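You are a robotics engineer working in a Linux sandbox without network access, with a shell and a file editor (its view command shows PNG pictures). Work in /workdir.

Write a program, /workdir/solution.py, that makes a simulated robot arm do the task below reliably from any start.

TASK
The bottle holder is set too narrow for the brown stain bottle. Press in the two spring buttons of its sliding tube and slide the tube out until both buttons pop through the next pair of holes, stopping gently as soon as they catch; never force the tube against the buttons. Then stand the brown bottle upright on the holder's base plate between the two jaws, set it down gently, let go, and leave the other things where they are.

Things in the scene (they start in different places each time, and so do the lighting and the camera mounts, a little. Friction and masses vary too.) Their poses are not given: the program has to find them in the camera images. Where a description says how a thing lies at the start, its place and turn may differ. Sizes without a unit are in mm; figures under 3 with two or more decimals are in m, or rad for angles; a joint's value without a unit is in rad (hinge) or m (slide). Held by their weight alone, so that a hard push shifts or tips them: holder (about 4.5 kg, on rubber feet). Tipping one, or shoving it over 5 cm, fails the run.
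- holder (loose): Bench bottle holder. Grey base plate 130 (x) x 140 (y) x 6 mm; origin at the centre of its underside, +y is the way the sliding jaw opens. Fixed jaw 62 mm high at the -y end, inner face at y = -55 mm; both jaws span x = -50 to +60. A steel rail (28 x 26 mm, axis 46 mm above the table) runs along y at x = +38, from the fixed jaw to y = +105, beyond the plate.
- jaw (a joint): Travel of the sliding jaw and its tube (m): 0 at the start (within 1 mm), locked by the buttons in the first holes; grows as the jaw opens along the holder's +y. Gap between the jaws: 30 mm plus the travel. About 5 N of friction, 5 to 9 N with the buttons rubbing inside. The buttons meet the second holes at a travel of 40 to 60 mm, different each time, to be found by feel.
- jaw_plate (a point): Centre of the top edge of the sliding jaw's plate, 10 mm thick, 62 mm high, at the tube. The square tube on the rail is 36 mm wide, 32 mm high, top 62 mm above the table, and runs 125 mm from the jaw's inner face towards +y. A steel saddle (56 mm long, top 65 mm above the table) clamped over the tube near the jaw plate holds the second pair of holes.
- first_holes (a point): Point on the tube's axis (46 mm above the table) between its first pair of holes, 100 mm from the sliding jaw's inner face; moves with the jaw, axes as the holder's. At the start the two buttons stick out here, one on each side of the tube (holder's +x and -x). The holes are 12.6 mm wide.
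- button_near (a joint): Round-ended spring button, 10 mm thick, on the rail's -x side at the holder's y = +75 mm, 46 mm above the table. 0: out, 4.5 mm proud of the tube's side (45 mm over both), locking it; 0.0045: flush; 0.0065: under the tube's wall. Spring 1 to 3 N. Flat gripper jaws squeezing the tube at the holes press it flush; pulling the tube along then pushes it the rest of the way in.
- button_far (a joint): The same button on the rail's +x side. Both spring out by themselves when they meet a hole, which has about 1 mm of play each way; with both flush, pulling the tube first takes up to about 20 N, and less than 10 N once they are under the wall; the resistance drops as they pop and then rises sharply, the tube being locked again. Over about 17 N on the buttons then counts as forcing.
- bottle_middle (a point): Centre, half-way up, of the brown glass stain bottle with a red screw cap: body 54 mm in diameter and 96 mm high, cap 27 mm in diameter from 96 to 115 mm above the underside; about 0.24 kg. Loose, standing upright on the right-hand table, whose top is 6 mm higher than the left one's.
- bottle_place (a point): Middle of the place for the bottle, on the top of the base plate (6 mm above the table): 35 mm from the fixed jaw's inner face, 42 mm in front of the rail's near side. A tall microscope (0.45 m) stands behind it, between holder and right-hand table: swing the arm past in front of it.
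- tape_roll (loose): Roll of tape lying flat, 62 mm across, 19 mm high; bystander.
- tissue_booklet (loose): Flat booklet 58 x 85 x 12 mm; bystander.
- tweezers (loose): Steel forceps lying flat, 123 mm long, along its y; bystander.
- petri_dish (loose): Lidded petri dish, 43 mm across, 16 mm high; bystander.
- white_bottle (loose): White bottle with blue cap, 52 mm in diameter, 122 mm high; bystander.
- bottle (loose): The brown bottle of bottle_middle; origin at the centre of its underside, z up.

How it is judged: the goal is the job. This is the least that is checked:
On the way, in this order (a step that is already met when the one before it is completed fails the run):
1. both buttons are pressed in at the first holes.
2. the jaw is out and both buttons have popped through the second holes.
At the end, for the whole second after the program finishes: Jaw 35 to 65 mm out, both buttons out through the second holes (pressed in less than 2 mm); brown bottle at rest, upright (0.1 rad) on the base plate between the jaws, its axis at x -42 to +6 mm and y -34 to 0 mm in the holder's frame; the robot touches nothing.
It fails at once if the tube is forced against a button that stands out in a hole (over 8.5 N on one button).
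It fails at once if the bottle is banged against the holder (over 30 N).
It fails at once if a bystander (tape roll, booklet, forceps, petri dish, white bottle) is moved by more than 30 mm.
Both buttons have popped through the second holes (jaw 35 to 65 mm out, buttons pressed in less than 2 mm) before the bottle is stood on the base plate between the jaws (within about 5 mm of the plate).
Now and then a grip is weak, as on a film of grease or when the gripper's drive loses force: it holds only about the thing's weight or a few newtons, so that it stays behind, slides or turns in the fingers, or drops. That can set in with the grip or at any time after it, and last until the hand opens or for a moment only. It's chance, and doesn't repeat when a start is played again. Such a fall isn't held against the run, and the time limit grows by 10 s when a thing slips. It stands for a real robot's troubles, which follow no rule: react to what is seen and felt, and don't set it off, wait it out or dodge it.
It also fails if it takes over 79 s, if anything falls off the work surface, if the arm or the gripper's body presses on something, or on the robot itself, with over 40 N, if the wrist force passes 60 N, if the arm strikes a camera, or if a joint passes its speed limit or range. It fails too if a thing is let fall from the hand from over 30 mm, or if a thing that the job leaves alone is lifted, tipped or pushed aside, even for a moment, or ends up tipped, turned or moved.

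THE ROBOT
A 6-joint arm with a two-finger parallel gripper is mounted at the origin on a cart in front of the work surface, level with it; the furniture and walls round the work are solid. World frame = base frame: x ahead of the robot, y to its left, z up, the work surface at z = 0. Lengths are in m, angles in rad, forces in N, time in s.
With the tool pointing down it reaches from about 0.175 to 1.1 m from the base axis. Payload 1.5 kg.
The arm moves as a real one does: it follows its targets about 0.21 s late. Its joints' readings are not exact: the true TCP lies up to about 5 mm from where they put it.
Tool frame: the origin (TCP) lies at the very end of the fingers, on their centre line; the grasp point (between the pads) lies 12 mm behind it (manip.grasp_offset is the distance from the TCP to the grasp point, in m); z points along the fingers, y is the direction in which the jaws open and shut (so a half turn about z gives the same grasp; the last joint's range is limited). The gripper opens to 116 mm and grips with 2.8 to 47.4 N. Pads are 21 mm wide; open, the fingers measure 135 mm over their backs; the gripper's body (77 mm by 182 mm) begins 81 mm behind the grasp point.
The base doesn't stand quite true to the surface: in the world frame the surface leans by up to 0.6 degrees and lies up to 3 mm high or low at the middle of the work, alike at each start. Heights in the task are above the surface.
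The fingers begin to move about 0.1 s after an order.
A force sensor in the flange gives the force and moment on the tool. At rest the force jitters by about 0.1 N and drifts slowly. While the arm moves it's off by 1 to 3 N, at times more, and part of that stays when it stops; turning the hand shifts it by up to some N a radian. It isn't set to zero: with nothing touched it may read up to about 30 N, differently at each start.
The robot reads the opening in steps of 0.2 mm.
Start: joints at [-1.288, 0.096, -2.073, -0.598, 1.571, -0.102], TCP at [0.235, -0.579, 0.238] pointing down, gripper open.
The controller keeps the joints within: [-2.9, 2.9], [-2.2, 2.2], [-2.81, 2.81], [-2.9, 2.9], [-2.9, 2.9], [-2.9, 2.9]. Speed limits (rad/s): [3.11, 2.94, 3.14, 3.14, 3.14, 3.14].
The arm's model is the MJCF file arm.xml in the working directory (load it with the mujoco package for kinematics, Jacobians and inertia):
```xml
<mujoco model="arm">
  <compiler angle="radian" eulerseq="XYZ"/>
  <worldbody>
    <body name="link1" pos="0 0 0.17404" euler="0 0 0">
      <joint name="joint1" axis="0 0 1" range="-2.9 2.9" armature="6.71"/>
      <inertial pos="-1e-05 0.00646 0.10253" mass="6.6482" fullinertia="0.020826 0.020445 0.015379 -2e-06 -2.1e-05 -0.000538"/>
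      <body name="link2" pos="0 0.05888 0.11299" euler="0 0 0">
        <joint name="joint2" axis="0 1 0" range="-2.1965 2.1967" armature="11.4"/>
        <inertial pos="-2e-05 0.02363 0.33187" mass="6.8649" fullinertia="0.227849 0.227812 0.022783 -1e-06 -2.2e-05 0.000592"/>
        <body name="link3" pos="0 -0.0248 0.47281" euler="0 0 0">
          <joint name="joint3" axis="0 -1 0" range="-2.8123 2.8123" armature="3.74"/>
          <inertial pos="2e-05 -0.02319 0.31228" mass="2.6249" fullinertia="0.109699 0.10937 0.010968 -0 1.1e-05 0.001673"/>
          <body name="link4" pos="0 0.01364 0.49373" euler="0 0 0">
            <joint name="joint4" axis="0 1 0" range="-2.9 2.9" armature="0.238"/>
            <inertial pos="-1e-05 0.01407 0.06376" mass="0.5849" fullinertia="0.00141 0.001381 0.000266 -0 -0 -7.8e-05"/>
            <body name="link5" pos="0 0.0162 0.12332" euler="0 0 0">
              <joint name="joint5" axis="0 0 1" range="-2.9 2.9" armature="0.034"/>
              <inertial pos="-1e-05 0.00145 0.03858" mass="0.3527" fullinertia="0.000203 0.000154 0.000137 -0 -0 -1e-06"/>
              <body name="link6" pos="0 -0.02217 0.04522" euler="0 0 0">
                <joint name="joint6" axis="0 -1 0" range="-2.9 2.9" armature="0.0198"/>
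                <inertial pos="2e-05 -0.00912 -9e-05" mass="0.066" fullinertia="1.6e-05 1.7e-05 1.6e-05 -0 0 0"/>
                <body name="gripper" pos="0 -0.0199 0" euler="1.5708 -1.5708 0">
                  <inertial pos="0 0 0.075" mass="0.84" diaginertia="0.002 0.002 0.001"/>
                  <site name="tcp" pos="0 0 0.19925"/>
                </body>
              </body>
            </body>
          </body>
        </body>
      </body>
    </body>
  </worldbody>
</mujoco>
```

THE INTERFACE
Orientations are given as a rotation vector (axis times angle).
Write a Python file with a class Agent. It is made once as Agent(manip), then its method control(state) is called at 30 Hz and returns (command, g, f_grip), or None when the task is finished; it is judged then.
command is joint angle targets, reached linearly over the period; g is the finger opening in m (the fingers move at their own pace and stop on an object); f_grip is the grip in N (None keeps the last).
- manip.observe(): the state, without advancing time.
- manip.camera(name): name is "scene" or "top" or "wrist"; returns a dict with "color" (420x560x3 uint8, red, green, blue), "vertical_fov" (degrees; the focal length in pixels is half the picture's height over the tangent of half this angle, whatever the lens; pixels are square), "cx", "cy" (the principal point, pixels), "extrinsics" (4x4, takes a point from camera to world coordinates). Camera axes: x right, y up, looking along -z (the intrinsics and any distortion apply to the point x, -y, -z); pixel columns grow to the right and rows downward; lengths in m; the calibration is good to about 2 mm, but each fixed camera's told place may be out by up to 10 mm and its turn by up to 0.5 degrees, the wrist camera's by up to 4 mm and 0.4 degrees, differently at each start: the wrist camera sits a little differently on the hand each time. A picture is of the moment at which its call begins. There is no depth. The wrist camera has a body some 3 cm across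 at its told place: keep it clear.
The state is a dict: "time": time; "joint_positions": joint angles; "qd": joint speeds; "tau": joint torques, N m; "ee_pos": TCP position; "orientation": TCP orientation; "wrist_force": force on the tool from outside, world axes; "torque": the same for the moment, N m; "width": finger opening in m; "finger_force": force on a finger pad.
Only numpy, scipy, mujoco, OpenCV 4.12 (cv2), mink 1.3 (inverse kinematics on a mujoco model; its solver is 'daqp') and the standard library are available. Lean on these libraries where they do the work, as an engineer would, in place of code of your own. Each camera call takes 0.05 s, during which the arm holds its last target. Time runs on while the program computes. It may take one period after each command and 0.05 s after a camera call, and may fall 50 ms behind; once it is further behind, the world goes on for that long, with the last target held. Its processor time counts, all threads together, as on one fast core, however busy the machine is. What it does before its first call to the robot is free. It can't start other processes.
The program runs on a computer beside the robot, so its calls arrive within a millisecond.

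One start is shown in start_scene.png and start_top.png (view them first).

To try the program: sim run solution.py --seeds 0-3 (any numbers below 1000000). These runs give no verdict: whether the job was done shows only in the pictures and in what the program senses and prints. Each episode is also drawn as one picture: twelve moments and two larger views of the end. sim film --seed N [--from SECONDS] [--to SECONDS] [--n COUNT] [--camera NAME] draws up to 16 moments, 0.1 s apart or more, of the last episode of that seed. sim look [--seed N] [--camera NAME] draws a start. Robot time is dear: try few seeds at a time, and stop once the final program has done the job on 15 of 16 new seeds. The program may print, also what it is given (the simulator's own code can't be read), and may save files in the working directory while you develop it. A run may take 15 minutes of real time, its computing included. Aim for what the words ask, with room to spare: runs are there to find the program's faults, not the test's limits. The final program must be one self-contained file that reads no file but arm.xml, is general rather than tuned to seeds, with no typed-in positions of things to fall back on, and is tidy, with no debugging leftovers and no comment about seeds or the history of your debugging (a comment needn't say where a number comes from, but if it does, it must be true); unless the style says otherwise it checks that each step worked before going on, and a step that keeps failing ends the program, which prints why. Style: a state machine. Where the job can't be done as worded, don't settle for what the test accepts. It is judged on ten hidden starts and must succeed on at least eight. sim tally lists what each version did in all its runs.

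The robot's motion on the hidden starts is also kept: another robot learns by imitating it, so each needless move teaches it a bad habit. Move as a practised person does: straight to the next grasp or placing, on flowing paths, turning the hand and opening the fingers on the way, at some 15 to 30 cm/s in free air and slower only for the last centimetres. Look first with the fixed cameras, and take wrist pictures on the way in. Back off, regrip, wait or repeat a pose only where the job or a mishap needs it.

View /workdir/start_scene.png

View /workdir/start_top.png

```bash
cd /workdir; ls -la; sim --help; nproc; python -c "import PIL, matplotlib; print('ok')"
```

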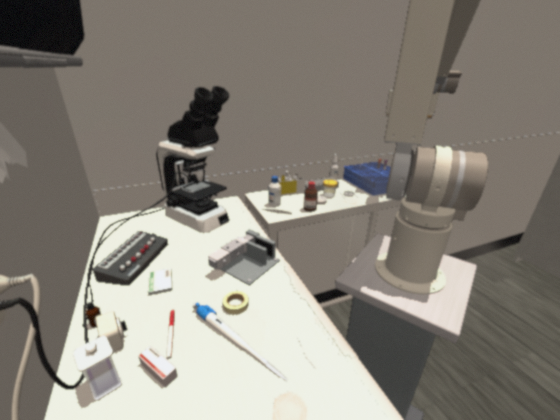

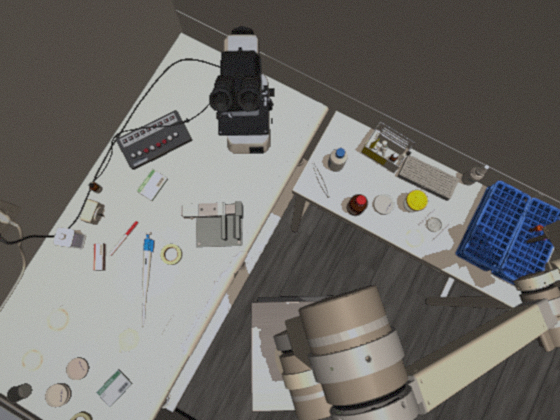

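```text
total 720
drwxr-xr-x  3 agent agent   4096 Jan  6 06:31 .
drwxr-xr-x 23 root  root    4096 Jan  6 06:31 ..
-rw-r--r--  1 agent agent   2090 Jan  1  1970 arm.xml
drwxr-xr-x  2 agent agent   4096 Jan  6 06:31 pics
-rw-r--r--  1 agent agent 303654 Jan  1  1970 start_scene.png
-rw-r--r--  1 agent agent 412276 Jan  1  1970 start_top.png
usage: sim [-h] {run,look,film,tally} ...

positional arguments:
  {run,look,film,tally}

options:
  -h, --help            show this help message and exit
4
Traceback (most recent call last):
  File "<string>", line 1, in <module>
    import PIL, matplotlib; print('ok')
    ^^^^^^^^^^^^^^^^^^^^^^
ModuleNotFoundError: No module named 'matplotlib'
```

```bash
cd /workdir; sim run --help; sim look --help; sim film --help; ls pics
mkdir -p d
cat > probe.py <<'E'
import numpy as np, cv2, pickle, glob
class Agent:
    def __init__(s,m):
        s.m=m
        n=len(glob.glob('/workdir/d/p*.pkl'))
        d={k:m.camera(k) for k in('scene','top','wrist')}
        d['st']=m.observe()
        pickle.dump(d,open(f'/workdir/d/p{n}.pkl','wb'))
        np.set_printoptions(precision=4,suppress=True)
        for k in('scene','top','wrist'): print(k,{a:b for a,b in d[k].items() if a!='color'})
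        print(d['st'],[a for a in dir(m) if a[0]!='_'],m.grasp_offset)
    def control(s,st): return None
E
sim run probe.py --seeds 0; ls d
```

```text
usage: sim run [-h] [--seeds SEEDS] [--film] program

positional arguments:
  program

options:
  -h, --help     show this help message and exit
  --seeds SEEDS
  --film
usage: sim look [-h] [--seed SEED] [--camera CAMERA]

options:
  -h, --help       show this help message and exit
  --seed SEED
  --camera CAMERA
usage: sim film [-h] [--seed SEED] [--from START] [--to STOP] [--n N]
                [--camera CAMERA]

options:
  -h, --help       show this help message and exit
  --seed SEED
  --from START
  --to STOP
  --n N
  --camera CAMERA
seed 0: ran (1.45 s)
  peaks (forces smoothed over 0.04 s; joint_speed as a share of its limit): {'wrist_N': 0.02, 'joint_speed': 0.0}
  printed:
    scene {'vertical_fov': 71.86389523454997, 'cx': 272.5715525726654, 'cy': 212.34474234025527, 'extrinsics': array([[-0.8191,  0.2482, -0.5173, -0.0915],
           [-0.5732, -0.3918,  0.7197,  0.7566],
           [-0.024 ,  0.886 ,  0.4631,  0.5077],
           [ 0.    ,  0.    ,  0.    ,  1.    ]])}
    top {'vertical_fov': 49.712399854491444, 'cx': 278.3499986730925, 'cy': 204.46182664525963, 'extrinsics': array([[-0.0003,  0.9833, -0.1822,  0.1993],
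           [-1.    , -0.0012, -0.0049,  0.0966],
           [-0.0051,  0.1822,  0.9833,  1.3643],
           [ 0.    ,  0.    ,  0.    ,  1.    ]])}
    wrist {'vertical_fov': 71.80236675464955, 'cx': 276.505319483761, 'cy': 211.8447017409565, 'extrinsics': array([[-0.9265,  0.3657,  0.0888,  0.2532],
           [-0.3763, -0.9003, -0.2187, -0.6461],
           [ 0.    , -0.236 ,  0.9717,  0.416 ],
           [ 0.    ,  0.    ,  0.    ,  1.    ]])}
    {'time': 0.15, 'joint_positions': array([-1.2885,  0.096 , -2.0738, -0.5975,  1.5708, -0.1025]), 'qd': array([-0.0009, -0.0003, -0.0007, -0.0001, -0.0001, -0.0001]), 'tau': array([ -0.0151, -29.6131,  21.4528,  -2.3657,   0.0088,   0.0096]), 'ee_pos': array([ 0.2344, -0.5788,  0.2377]), 'orientation': array([-2.6044,  1.7551,  0.0019]), 'wrist_force': array([ 2.8439,  4.8239, -7.9415]), 'torque': array([ 0.1527, -0.0122,  0.0302]), 'finger_force': 0.0, 'width': 0.11596} ['IKError', 'camera', 'grasp_offset', 'observe'] 0.0115
1 run
p0.pkl
```

```bash
cd /workdir; sim run probe.py --seeds 1-7 | grep -A4 -E "seed|top|wrist \{" | head -120; ls d pics; sim look --seed 0 --camera top; 
cat > v.py <<'E'
import pickle,cv2,numpy as np
ims=[]
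for i in range(8):
    d=pickle.load(open(f'd/p{i}.pkl','rb'))
    ims.append(d)
cv2.imwrite('d/top.png',np.vstack([np.hstack([cv2.resize(ims[r*4+c]['top']['color'][100:320,130:450,::-1],None,fx=1.5,fy=1.5,interpolation=cv2.INTER_CUBIC) for c in range(4)]) for r in range(2)]))
cv2.imwrite('d/scene.png',np.vstack([np.hstack([cv2.resize(ims[r*4+c]['scene']['color'][150:330,160:400,::-1],None,fx=2,fy=2,interpolation=cv2.INTER_CUBIC) for c in range(4)]) for r in range(2)]))
cv2.imwrite('d/wrist.png',ims[0]['wrist']['color'][:,:,::-1])
E
python v.py
```

View /workdir/d/top.png

View /workdir/d/scene.png

View /workdir/d/wrist.png

```text
seed 1: ran (1.45 s)
  peaks (forces smoothed over 0.04 s; joint_speed as a share of its limit): {'wrist_N': 0.02, 'joint_speed': 0.0}
  printed:
    scene {'vertical_fov': 71.86389523454997, 'cx': 272.5715525726654, 'cy': 212.34474234025527, 'extrinsics': array([[-0.7916,  0.2796, -0.5434, -0.0736],
           [-0.6111, -0.3726,  0.6984,  0.7762],
--
    top {'vertical_fov': 49.712399854491444, 'cx': 278.3499986730925, 'cy': 204.46182664525963, 'extrinsics': array([[-0.0189,  0.9872, -0.1584,  0.194 ],
           [-0.9998, -0.0197, -0.003 ,  0.0875],
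           [-0.0061,  0.1583,  0.9874,  1.3566],
           [ 0.    ,  0.    ,  0.    ,  1.    ]])}
    wrist {'vertical_fov': 71.80236675464955, 'cx': 276.505319483761, 'cy': 211.8447017409565, 'extrinsics': array([[-0.9265,  0.3657,  0.0888,  0.2532],
           [-0.3763, -0.9003, -0.2187, -0.6461],
           [ 0.    , -0.236 ,  0.9717,  0.416 ],
           [ 0.    ,  0.    ,  0.    ,  1.    ]])}
    {'time': 0.15, 'joint_positions': array([-1.2885,  0.096 , -2.0738, -0.5975,  1.5708, -0.1025]), 'qd': array([-0.0005,  0.0001,  0.0002, -0.0014, -0.    ,  0.0001]), 'tau': array([ -0.0047, -29.5978,  21.4679,  -2.3618,   0.0054,  -0.0098]), 'ee_pos': array([ 0.2344, -0.5788,  0.2377]), 'orientation': array([-2.6044,  1.7551,  0.0019]), 'wrist_force': array([ 0.5628, -5.0726, -2.0388]), 'torque': array([ 0.0052, -0.0075,  0.017 ]), 'finger_force': 0.0, 'width': 0.11596} ['IKError', 'camera', 'grasp_offset', 'observe'] 0.0115
seed 2: ran (1.45 s)
  peaks (forces smoothed over 0.04 s; joint_speed as a share of its limit): {'wrist_N': 0.02, 'joint_speed': 0.0}
  printed:
    scene {'vertical_fov': 71.86389523454997, 'cx': 272.5715525726654, 'cy': 212.34474234025527, 'extrinsics': array([[-0.7997,  0.2824, -0.5299, -0.0974],
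           [-0.6004, -0.3772,  0.7051,  0.7595],
--
    top {'vertical_fov': 49.712399854491444, 'cx': 278.3499986730925, 'cy': 204.46182664525963, 'extrinsics': array([[-0.0297,  0.9833, -0.1795,  0.184 ],
           [-0.9994, -0.0321, -0.0106,  0.0778],
           [-0.0162,  0.179 ,  0.9837,  1.3899],
           [ 0.    ,  0.    ,  0.    ,  1.    ]])}
    wrist {'vertical_fov': 71.80236675464955, 'cx': 276.505319483761, 'cy': 211.8447017409565, 'extrinsics': array([[-0.9265,  0.3657,  0.0888,  0.2532],
           [-0.3763, -0.9003, -0.2187, -0.6461],
           [ 0.    , -0.236 ,  0.9717,  0.416 ],
           [ 0.    ,  0.    ,  0.    ,  1.    ]])}
    {'time': 0.15, 'joint_positions': array([-1.2885,  0.096 , -2.0738, -0.5975,  1.5708, -0.1025]), 'qd': array([ 0.0017,  0.0001, -0.0013,  0.0006,  0.0008,  0.0005]), 'tau': array([ -0.0297, -29.5997,  21.4379,  -2.3652,   0.0062,   0.0001]), 'ee_pos': array([ 0.2344, -0.5789,  0.2377]), 'orientation': array([-2.6044,  1.7551,  0.0019]), 'wrist_force': array([-0.3005, -1.4857, -6.8919]), 'torque': array([ 0.0362, -0.1238,  0.0314]), 'finger_force': 0.0, 'width': 0.11596} ['IKError', 'camera', 'grasp_offset', 'observe'] 0.0115
seed 3: ran (1.45 s)
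  peaks (forces smoothed over 0.04 s; joint_speed as a share of its limit): {'wrist_N': 0.02, 'joint_speed': 0.0}
  printed:
    scene {'vertical_fov': 71.86389523454997, 'cx': 272.5715525726654, 'cy': 212.34474234025527, 'extrinsics': array([[-0.7894,  0.2969, -0.5372, -0.0865],
           [-0.6135, -0.3536,  0.7061,  0.772 ],
--
    top {'vertical_fov': 49.712399854491444, 'cx': 278.3499986730925, 'cy': 204.46182664525963, 'extrinsics': array([[-0.0122,  0.9862, -0.1653,  0.1987],
           [-0.9999, -0.0136, -0.0076,  0.0777],
           [-0.0097,  0.1651,  0.9862,  1.3839],
           [ 0.    ,  0.    ,  0.    ,  1.    ]])}
    wrist {'vertical_fov': 71.80236675464955, 'cx': 276.505319483761, 'cy': 211.8447017409565, 'extrinsics': array([[-0.9265,  0.3657,  0.0888,  0.2532],
           [-0.3763, -0.9003, -0.2187, -0.6461],
           [ 0.    , -0.236 ,  0.9717,  0.416 ],
           [ 0.    ,  0.    ,  0.    ,  1.    ]])}
    {'time': 0.15, 'joint_positions': array([-1.2885,  0.096 , -2.0738, -0.5975,  1.5708, -0.1025]), 'qd': array([-0.0006, -0.0005, -0.0006, -0.0004,  0.0007,  0.0005]), 'tau': array([ -0.0012, -29.5934,  21.4698,  -2.3648,  -0.0022,   0.0012]), 'ee_pos': array([ 0.2344, -0.5788,  0.2377]), 'orientation': array([-2.6044,  1.7551,  0.0019]), 'wrist_force': array([2.3967, 0.3064, 0.8389]), 'torque': array([-0.0048, -0.032 ,  0.0034]), 'finger_force': 0.0, 'width': 0.11596} ['IKError', 'camera', 'grasp_offset', 'observe'] 0.0115
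seed 4: ran (1.45 s)
  peaks (forces smoothed over 0.04 s; joint_speed as a share of its limit): {'wrist_N': 0.02, 'joint_speed': 0.0}
  printed:
    scene {'vertical_fov': 71.86389523454997, 'cx': 272.5715525726654, 'cy': 212.34474234025527, 'extrinsics': array([[-0.8006,  0.2917, -0.5235, -0.0804],
           [-0.5992, -0.3781,  0.7057,  0.7815],
--
    top {'vertical_fov': 49.712399854491444, 'cx': 278.3499986730925, 'cy': 204.46182664525963, 'extrinsics': array([[-0.0351,  0.9823, -0.1839,  0.197 ],
           [-0.9994, -0.0353,  0.0021,  0.0851],
           [-0.0045,  0.1839,  0.9829,  1.3514],
           [ 0.    ,  0.    ,  0.    ,  1.    ]])}
    wrist {'vertical_fov': 71.80236675464955, 'cx': 276.505319483761, 'cy': 211.8447017409565, 'extrinsics': array([[-0.9265,  0.3657,  0.0888,  0.2532],
           [-0.3763, -0.9003, -0.2187, -0.6461],
           [ 0.    , -0.236 ,  0.9717,  0.416 ],
           [ 0.    ,  0.    ,  0.    ,  1.    ]])}
    {'time': 0.15, 'joint_positions': array([-1.2885,  0.096 , -2.0738, -0.5975,  1.5708, -0.1025]), 'qd': array([-0.0004, -0.0004,  0.0004, -0.0003,  0.0011, -0.0003]), 'tau': array([ -0.0192, -29.5793,  21.457 ,  -2.3642,  -0.0138,  -0.0125]), 'ee_pos': array([ 0.2344, -0.5788,  0.2377]), 'orientation': array([-2.6044,  1.7551,  0.0019]), 'wrist_force': array([-6.2787, -0.8979, -1.6084]), 'torque': array([-0.0424,  0.1742,  0.0569]), 'finger_force': 0.0, 'width': 0.11596} ['IKError', 'camera', 'grasp_offset', 'observe'] 0.0115
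seed 5: ran (1.45 s)
  peaks (forces smoothed over 0.04 s; joint_speed as a share of its limit): {'wrist_N': 0.02, 'joint_speed': 0.0}
  printed:
    scene {'vertical_fov': 71.86389523454997, 'cx': 272.5715525726654, 'cy': 212.34474234025527, 'extrinsics': array([[-0.791 ,  0.2573, -0.5551, -0.0827],
           [-0.6118, -0.3476,  0.7106,  0.7868],
--
    top {'vertical_fov': 49.712399854491444, 'cx': 278.3499986730925, 'cy': 204.46182664525963, 'extrinsics': array([[-0.0223,  0.9815, -0.1901,  0.1728],
           [-0.9997, -0.0231, -0.0022,  0.0844],
           [-0.0065,  0.19  ,  0.9818,  1.3827],
           [ 0.    ,  0.    ,  0.    ,  1.    ]])}
    wrist {'vertical_fov': 71.80236675464955, 'cx': 276.505319483761, 'cy': 211.8447017409565, 'extrinsics': array([[-0.9265,  0.3657,  0.0888,  0.2532],
           [-0.3763, -0.9003, -0.2187, -0.6461],
           [ 0.    , -0.236 ,  0.9717,  0.416 ],
           [ 0.    ,  0.    ,  0.    ,  1.    ]])}
    {'time': 0.15, 'joint_positions': array([-1.2885,  0.096 , -2.0738, -0.5975,  1.5708, -0.1025]), 'qd': array([ 0.0001, -0.0005,  0.0004, -0.0013,  0.0005,  0.0008]), 'tau': array([ -0.0281, -29.6088,  21.4615,  -2.3586,   0.0192,  -0.0083]), 'ee_pos': array([ 0.2344, -0.5788,  0.2377]), 'orientation': array([-2.6044,  1.7551,  0.0019]), 'wrist_force': array([ 0.6285, -5.6288, -1.0841]), 'torque': array([-0.383 , -0.0313, -0.1503]), 'finger_force': 0.0, 'width': 0.11596} ['IKError', 'camera', 'grasp_offset', 'observe'] 0.0115
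seed 6: ran (1.45 s)
  peaks (forces smoothed over 0.04 s; joint_speed as a share of its limit): {'wrist_N': 0.02, 'joint_speed': 0.0}
  printed:
    scene {'vertical_fov': 71.86389523454997, 'cx': 272.5715525726654, 'cy': 212.34474234025527, 'extrinsics': array([[-0.8081,  0.2542, -0.5313, -0.0727],
           [-0.5886, -0.3838,  0.7115,  0.7877],
--
    top {'vertical_fov': 49.712399854491444, 'cx': 278.3499986730925, 'cy': 204.46182664525963, 'extrinsics': array([[ 0.0251,  0.9842, -0.1754,  0.1789],
           [-0.9997,  0.0237, -0.0102,  0.0666],
           [-0.0058,  0.1756,  0.9844,  1.3863],
           [ 0.    ,  0.    ,  0.    ,  1.    ]])}
    wrist {'vertical_fov': 71.80236675464955, 'cx': 276.505319483761, 'cy': 211.8447017409565, 'extrinsics': array([[-0.9265,  0.3657,  0.0888,  0.2532],
           [-0.3763, -0.9003, -0.2187, -0.6461],
           [ 0.    , -0.236 ,  0.9717,  0.416 ],
           [ 0.    ,  0.    ,  0.    ,  1.    ]])}
    {'time': 0.15, 'joint_positions': array([-1.2885,  0.096 , -2.0738, -0.5975,  1.5708, -0.1025]), 'qd': array([ 0.0003, -0.0007,  0.0003, -0.0006,  0.0005,  0.0015]), 'tau': array([ -0.0174, -29.6119,  21.4674,  -2.375 ,  -0.0132,  -0.021 ]), 'ee_pos': array([ 0.2344, -0.5788,  0.2377]), 'orientation': array([-2.6044,  1.7551,  0.0019]), 'wrist_force': array([-2.0666,  6.55  ,  0.5636]), 'torque': array([ 0.1964,  0.0818, -0.1987]), 'finger_force': 0.0, 'width': 0.11596} ['IKError', 'camera', 'grasp_offset', 'observe'] 0.0115
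seed 7: ran (1.45 s)
  peaks (forces smoothed over 0.04 s; joint_speed as a share of its limit): {'wrist_N': 0.02, 'joint_speed': 0.0}
  printed:
    scene {'vertical_fov': 71.86389523454997, 'cx': 272.5715525726654, 'cy': 212.34474234025527, 'extrinsics': array([[-0.7944,  0.2529, -0.5522, -0.1065],
           [-0.6073, -0.3486,  0.7139,  0.7666],
--
    top {'vertical_fov': 49.712399854491444, 'cx': 278.3499986730925, 'cy': 204.46182664525963, 'extrinsics': array([[-0.0137,  0.9854, -0.1695,  0.1944],
           [-0.9997, -0.0105,  0.0198,  0.0943],
           [ 0.0177,  0.1698,  0.9853,  1.3544],
           [ 0.    ,  0.    ,  0.    ,  1.    ]])}
    wrist {'vertical_fov': 71.80236675464955, 'cx': 276.505319483761, 'cy': 211.8447017409565, 'extrinsics': array([[-0.9265,  0.3657,  0.0888,  0.2532],
           [-0.3763, -0.9003, -0.2187, -0.6461],
           [ 0.    , -0.236 ,  0.9717,  0.416 ],
           [ 0.    ,  0.    ,  0.    ,  1.    ]])}
    {'time': 0.15, 'joint_positions': array([-1.2885,  0.096 , -2.0738, -0.5975,  1.5708, -0.1025]), 'qd': array([-0.0005,  0.0016, -0.0006, -0.0007, -0.0001,  0.    ]), 'tau': array([ -0.026 , -29.586 ,  21.4627,  -2.3546,  -0.0119,   0.0165]), 'ee_pos': array([ 0.2344, -0.5788,  0.2377]), 'orientation': array([-2.6044,  1.7551,  0.0019]), 'wrist_force': array([ 1.3482, -4.5729,  0.2495]), 'torque': array([-0.1122, -0.0325, -0.035 ]), 'finger_force': 0.0, 'width': 0.11596} ['IKError', 'camera', 'grasp_offset', 'observe'] 0.0115
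d:
p0.pkl
p1.pkl
p2.pkl

pics:
picture: /workdir/pics/look_1.png
Traceback (most recent call last):
  File "/workdir/v.py", line 4, in <module>
    d=pickle.load(open(f'd/p{i}.pkl','rb'))
                  ~~~~^^^^^^^^^^^^^^^^^^^^
FileNotFoundError: [Errno 2] No such file or directory: 'd/p3.pkl'
```

```text
The path /workdir/d/top.png does not exist. Please provide a valid path.
```

```text
The path /workdir/d/scene.png does not exist. Please provide a valid path.
```

```text
The path /workdir/d/wrist.png does not exist. Please provide a valid path.
```

```bash
cd /workdir; rm d/p*.pkl
cat > probe.py <<'E'
import numpy as np, pickle
class Agent:
    def __init__(s,m):
        d={k:m.camera(k) for k in('scene','top','wrist')}
        d['st']=m.observe()
        n=int(abs(d['top']['extrinsics'][0,3])*1e7)%100000
        pickle.dump(d,open(f'/workdir/d/p{n}.pkl','wb'))
        print('id',n)
    def control(s,st): return None
E
sim run probe.py --seeds 0-11 | grep -E "seed|id" > d/ids.txt; python - <<'E'
import re,os
t=open('d/ids.txt').read()
for s,i in re.findall(r'seed (\d+):.*\n\s*id (\d+)',t): os.rename(f'd/p{i}.pkl',f'd/s{s}.pkl')
E
ls d; sed -i 's#d/p{i}#d/s{i}#; s/range(8)/range(12)/; s/r in range(2)/r in range(3)/' v.py; python v.py
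```

View /workdir/d/top.png

View /workdir/d/scene.png

View /workdir/d/wrist.png

```text
ids.txt
s0.pkl
s1.pkl
s10.pkl
s11.pkl
s2.pkl
s3.pkl
s4.pkl
s5.pkl
s6.pkl
s7.pkl
s8.pkl
s9.pkl
```

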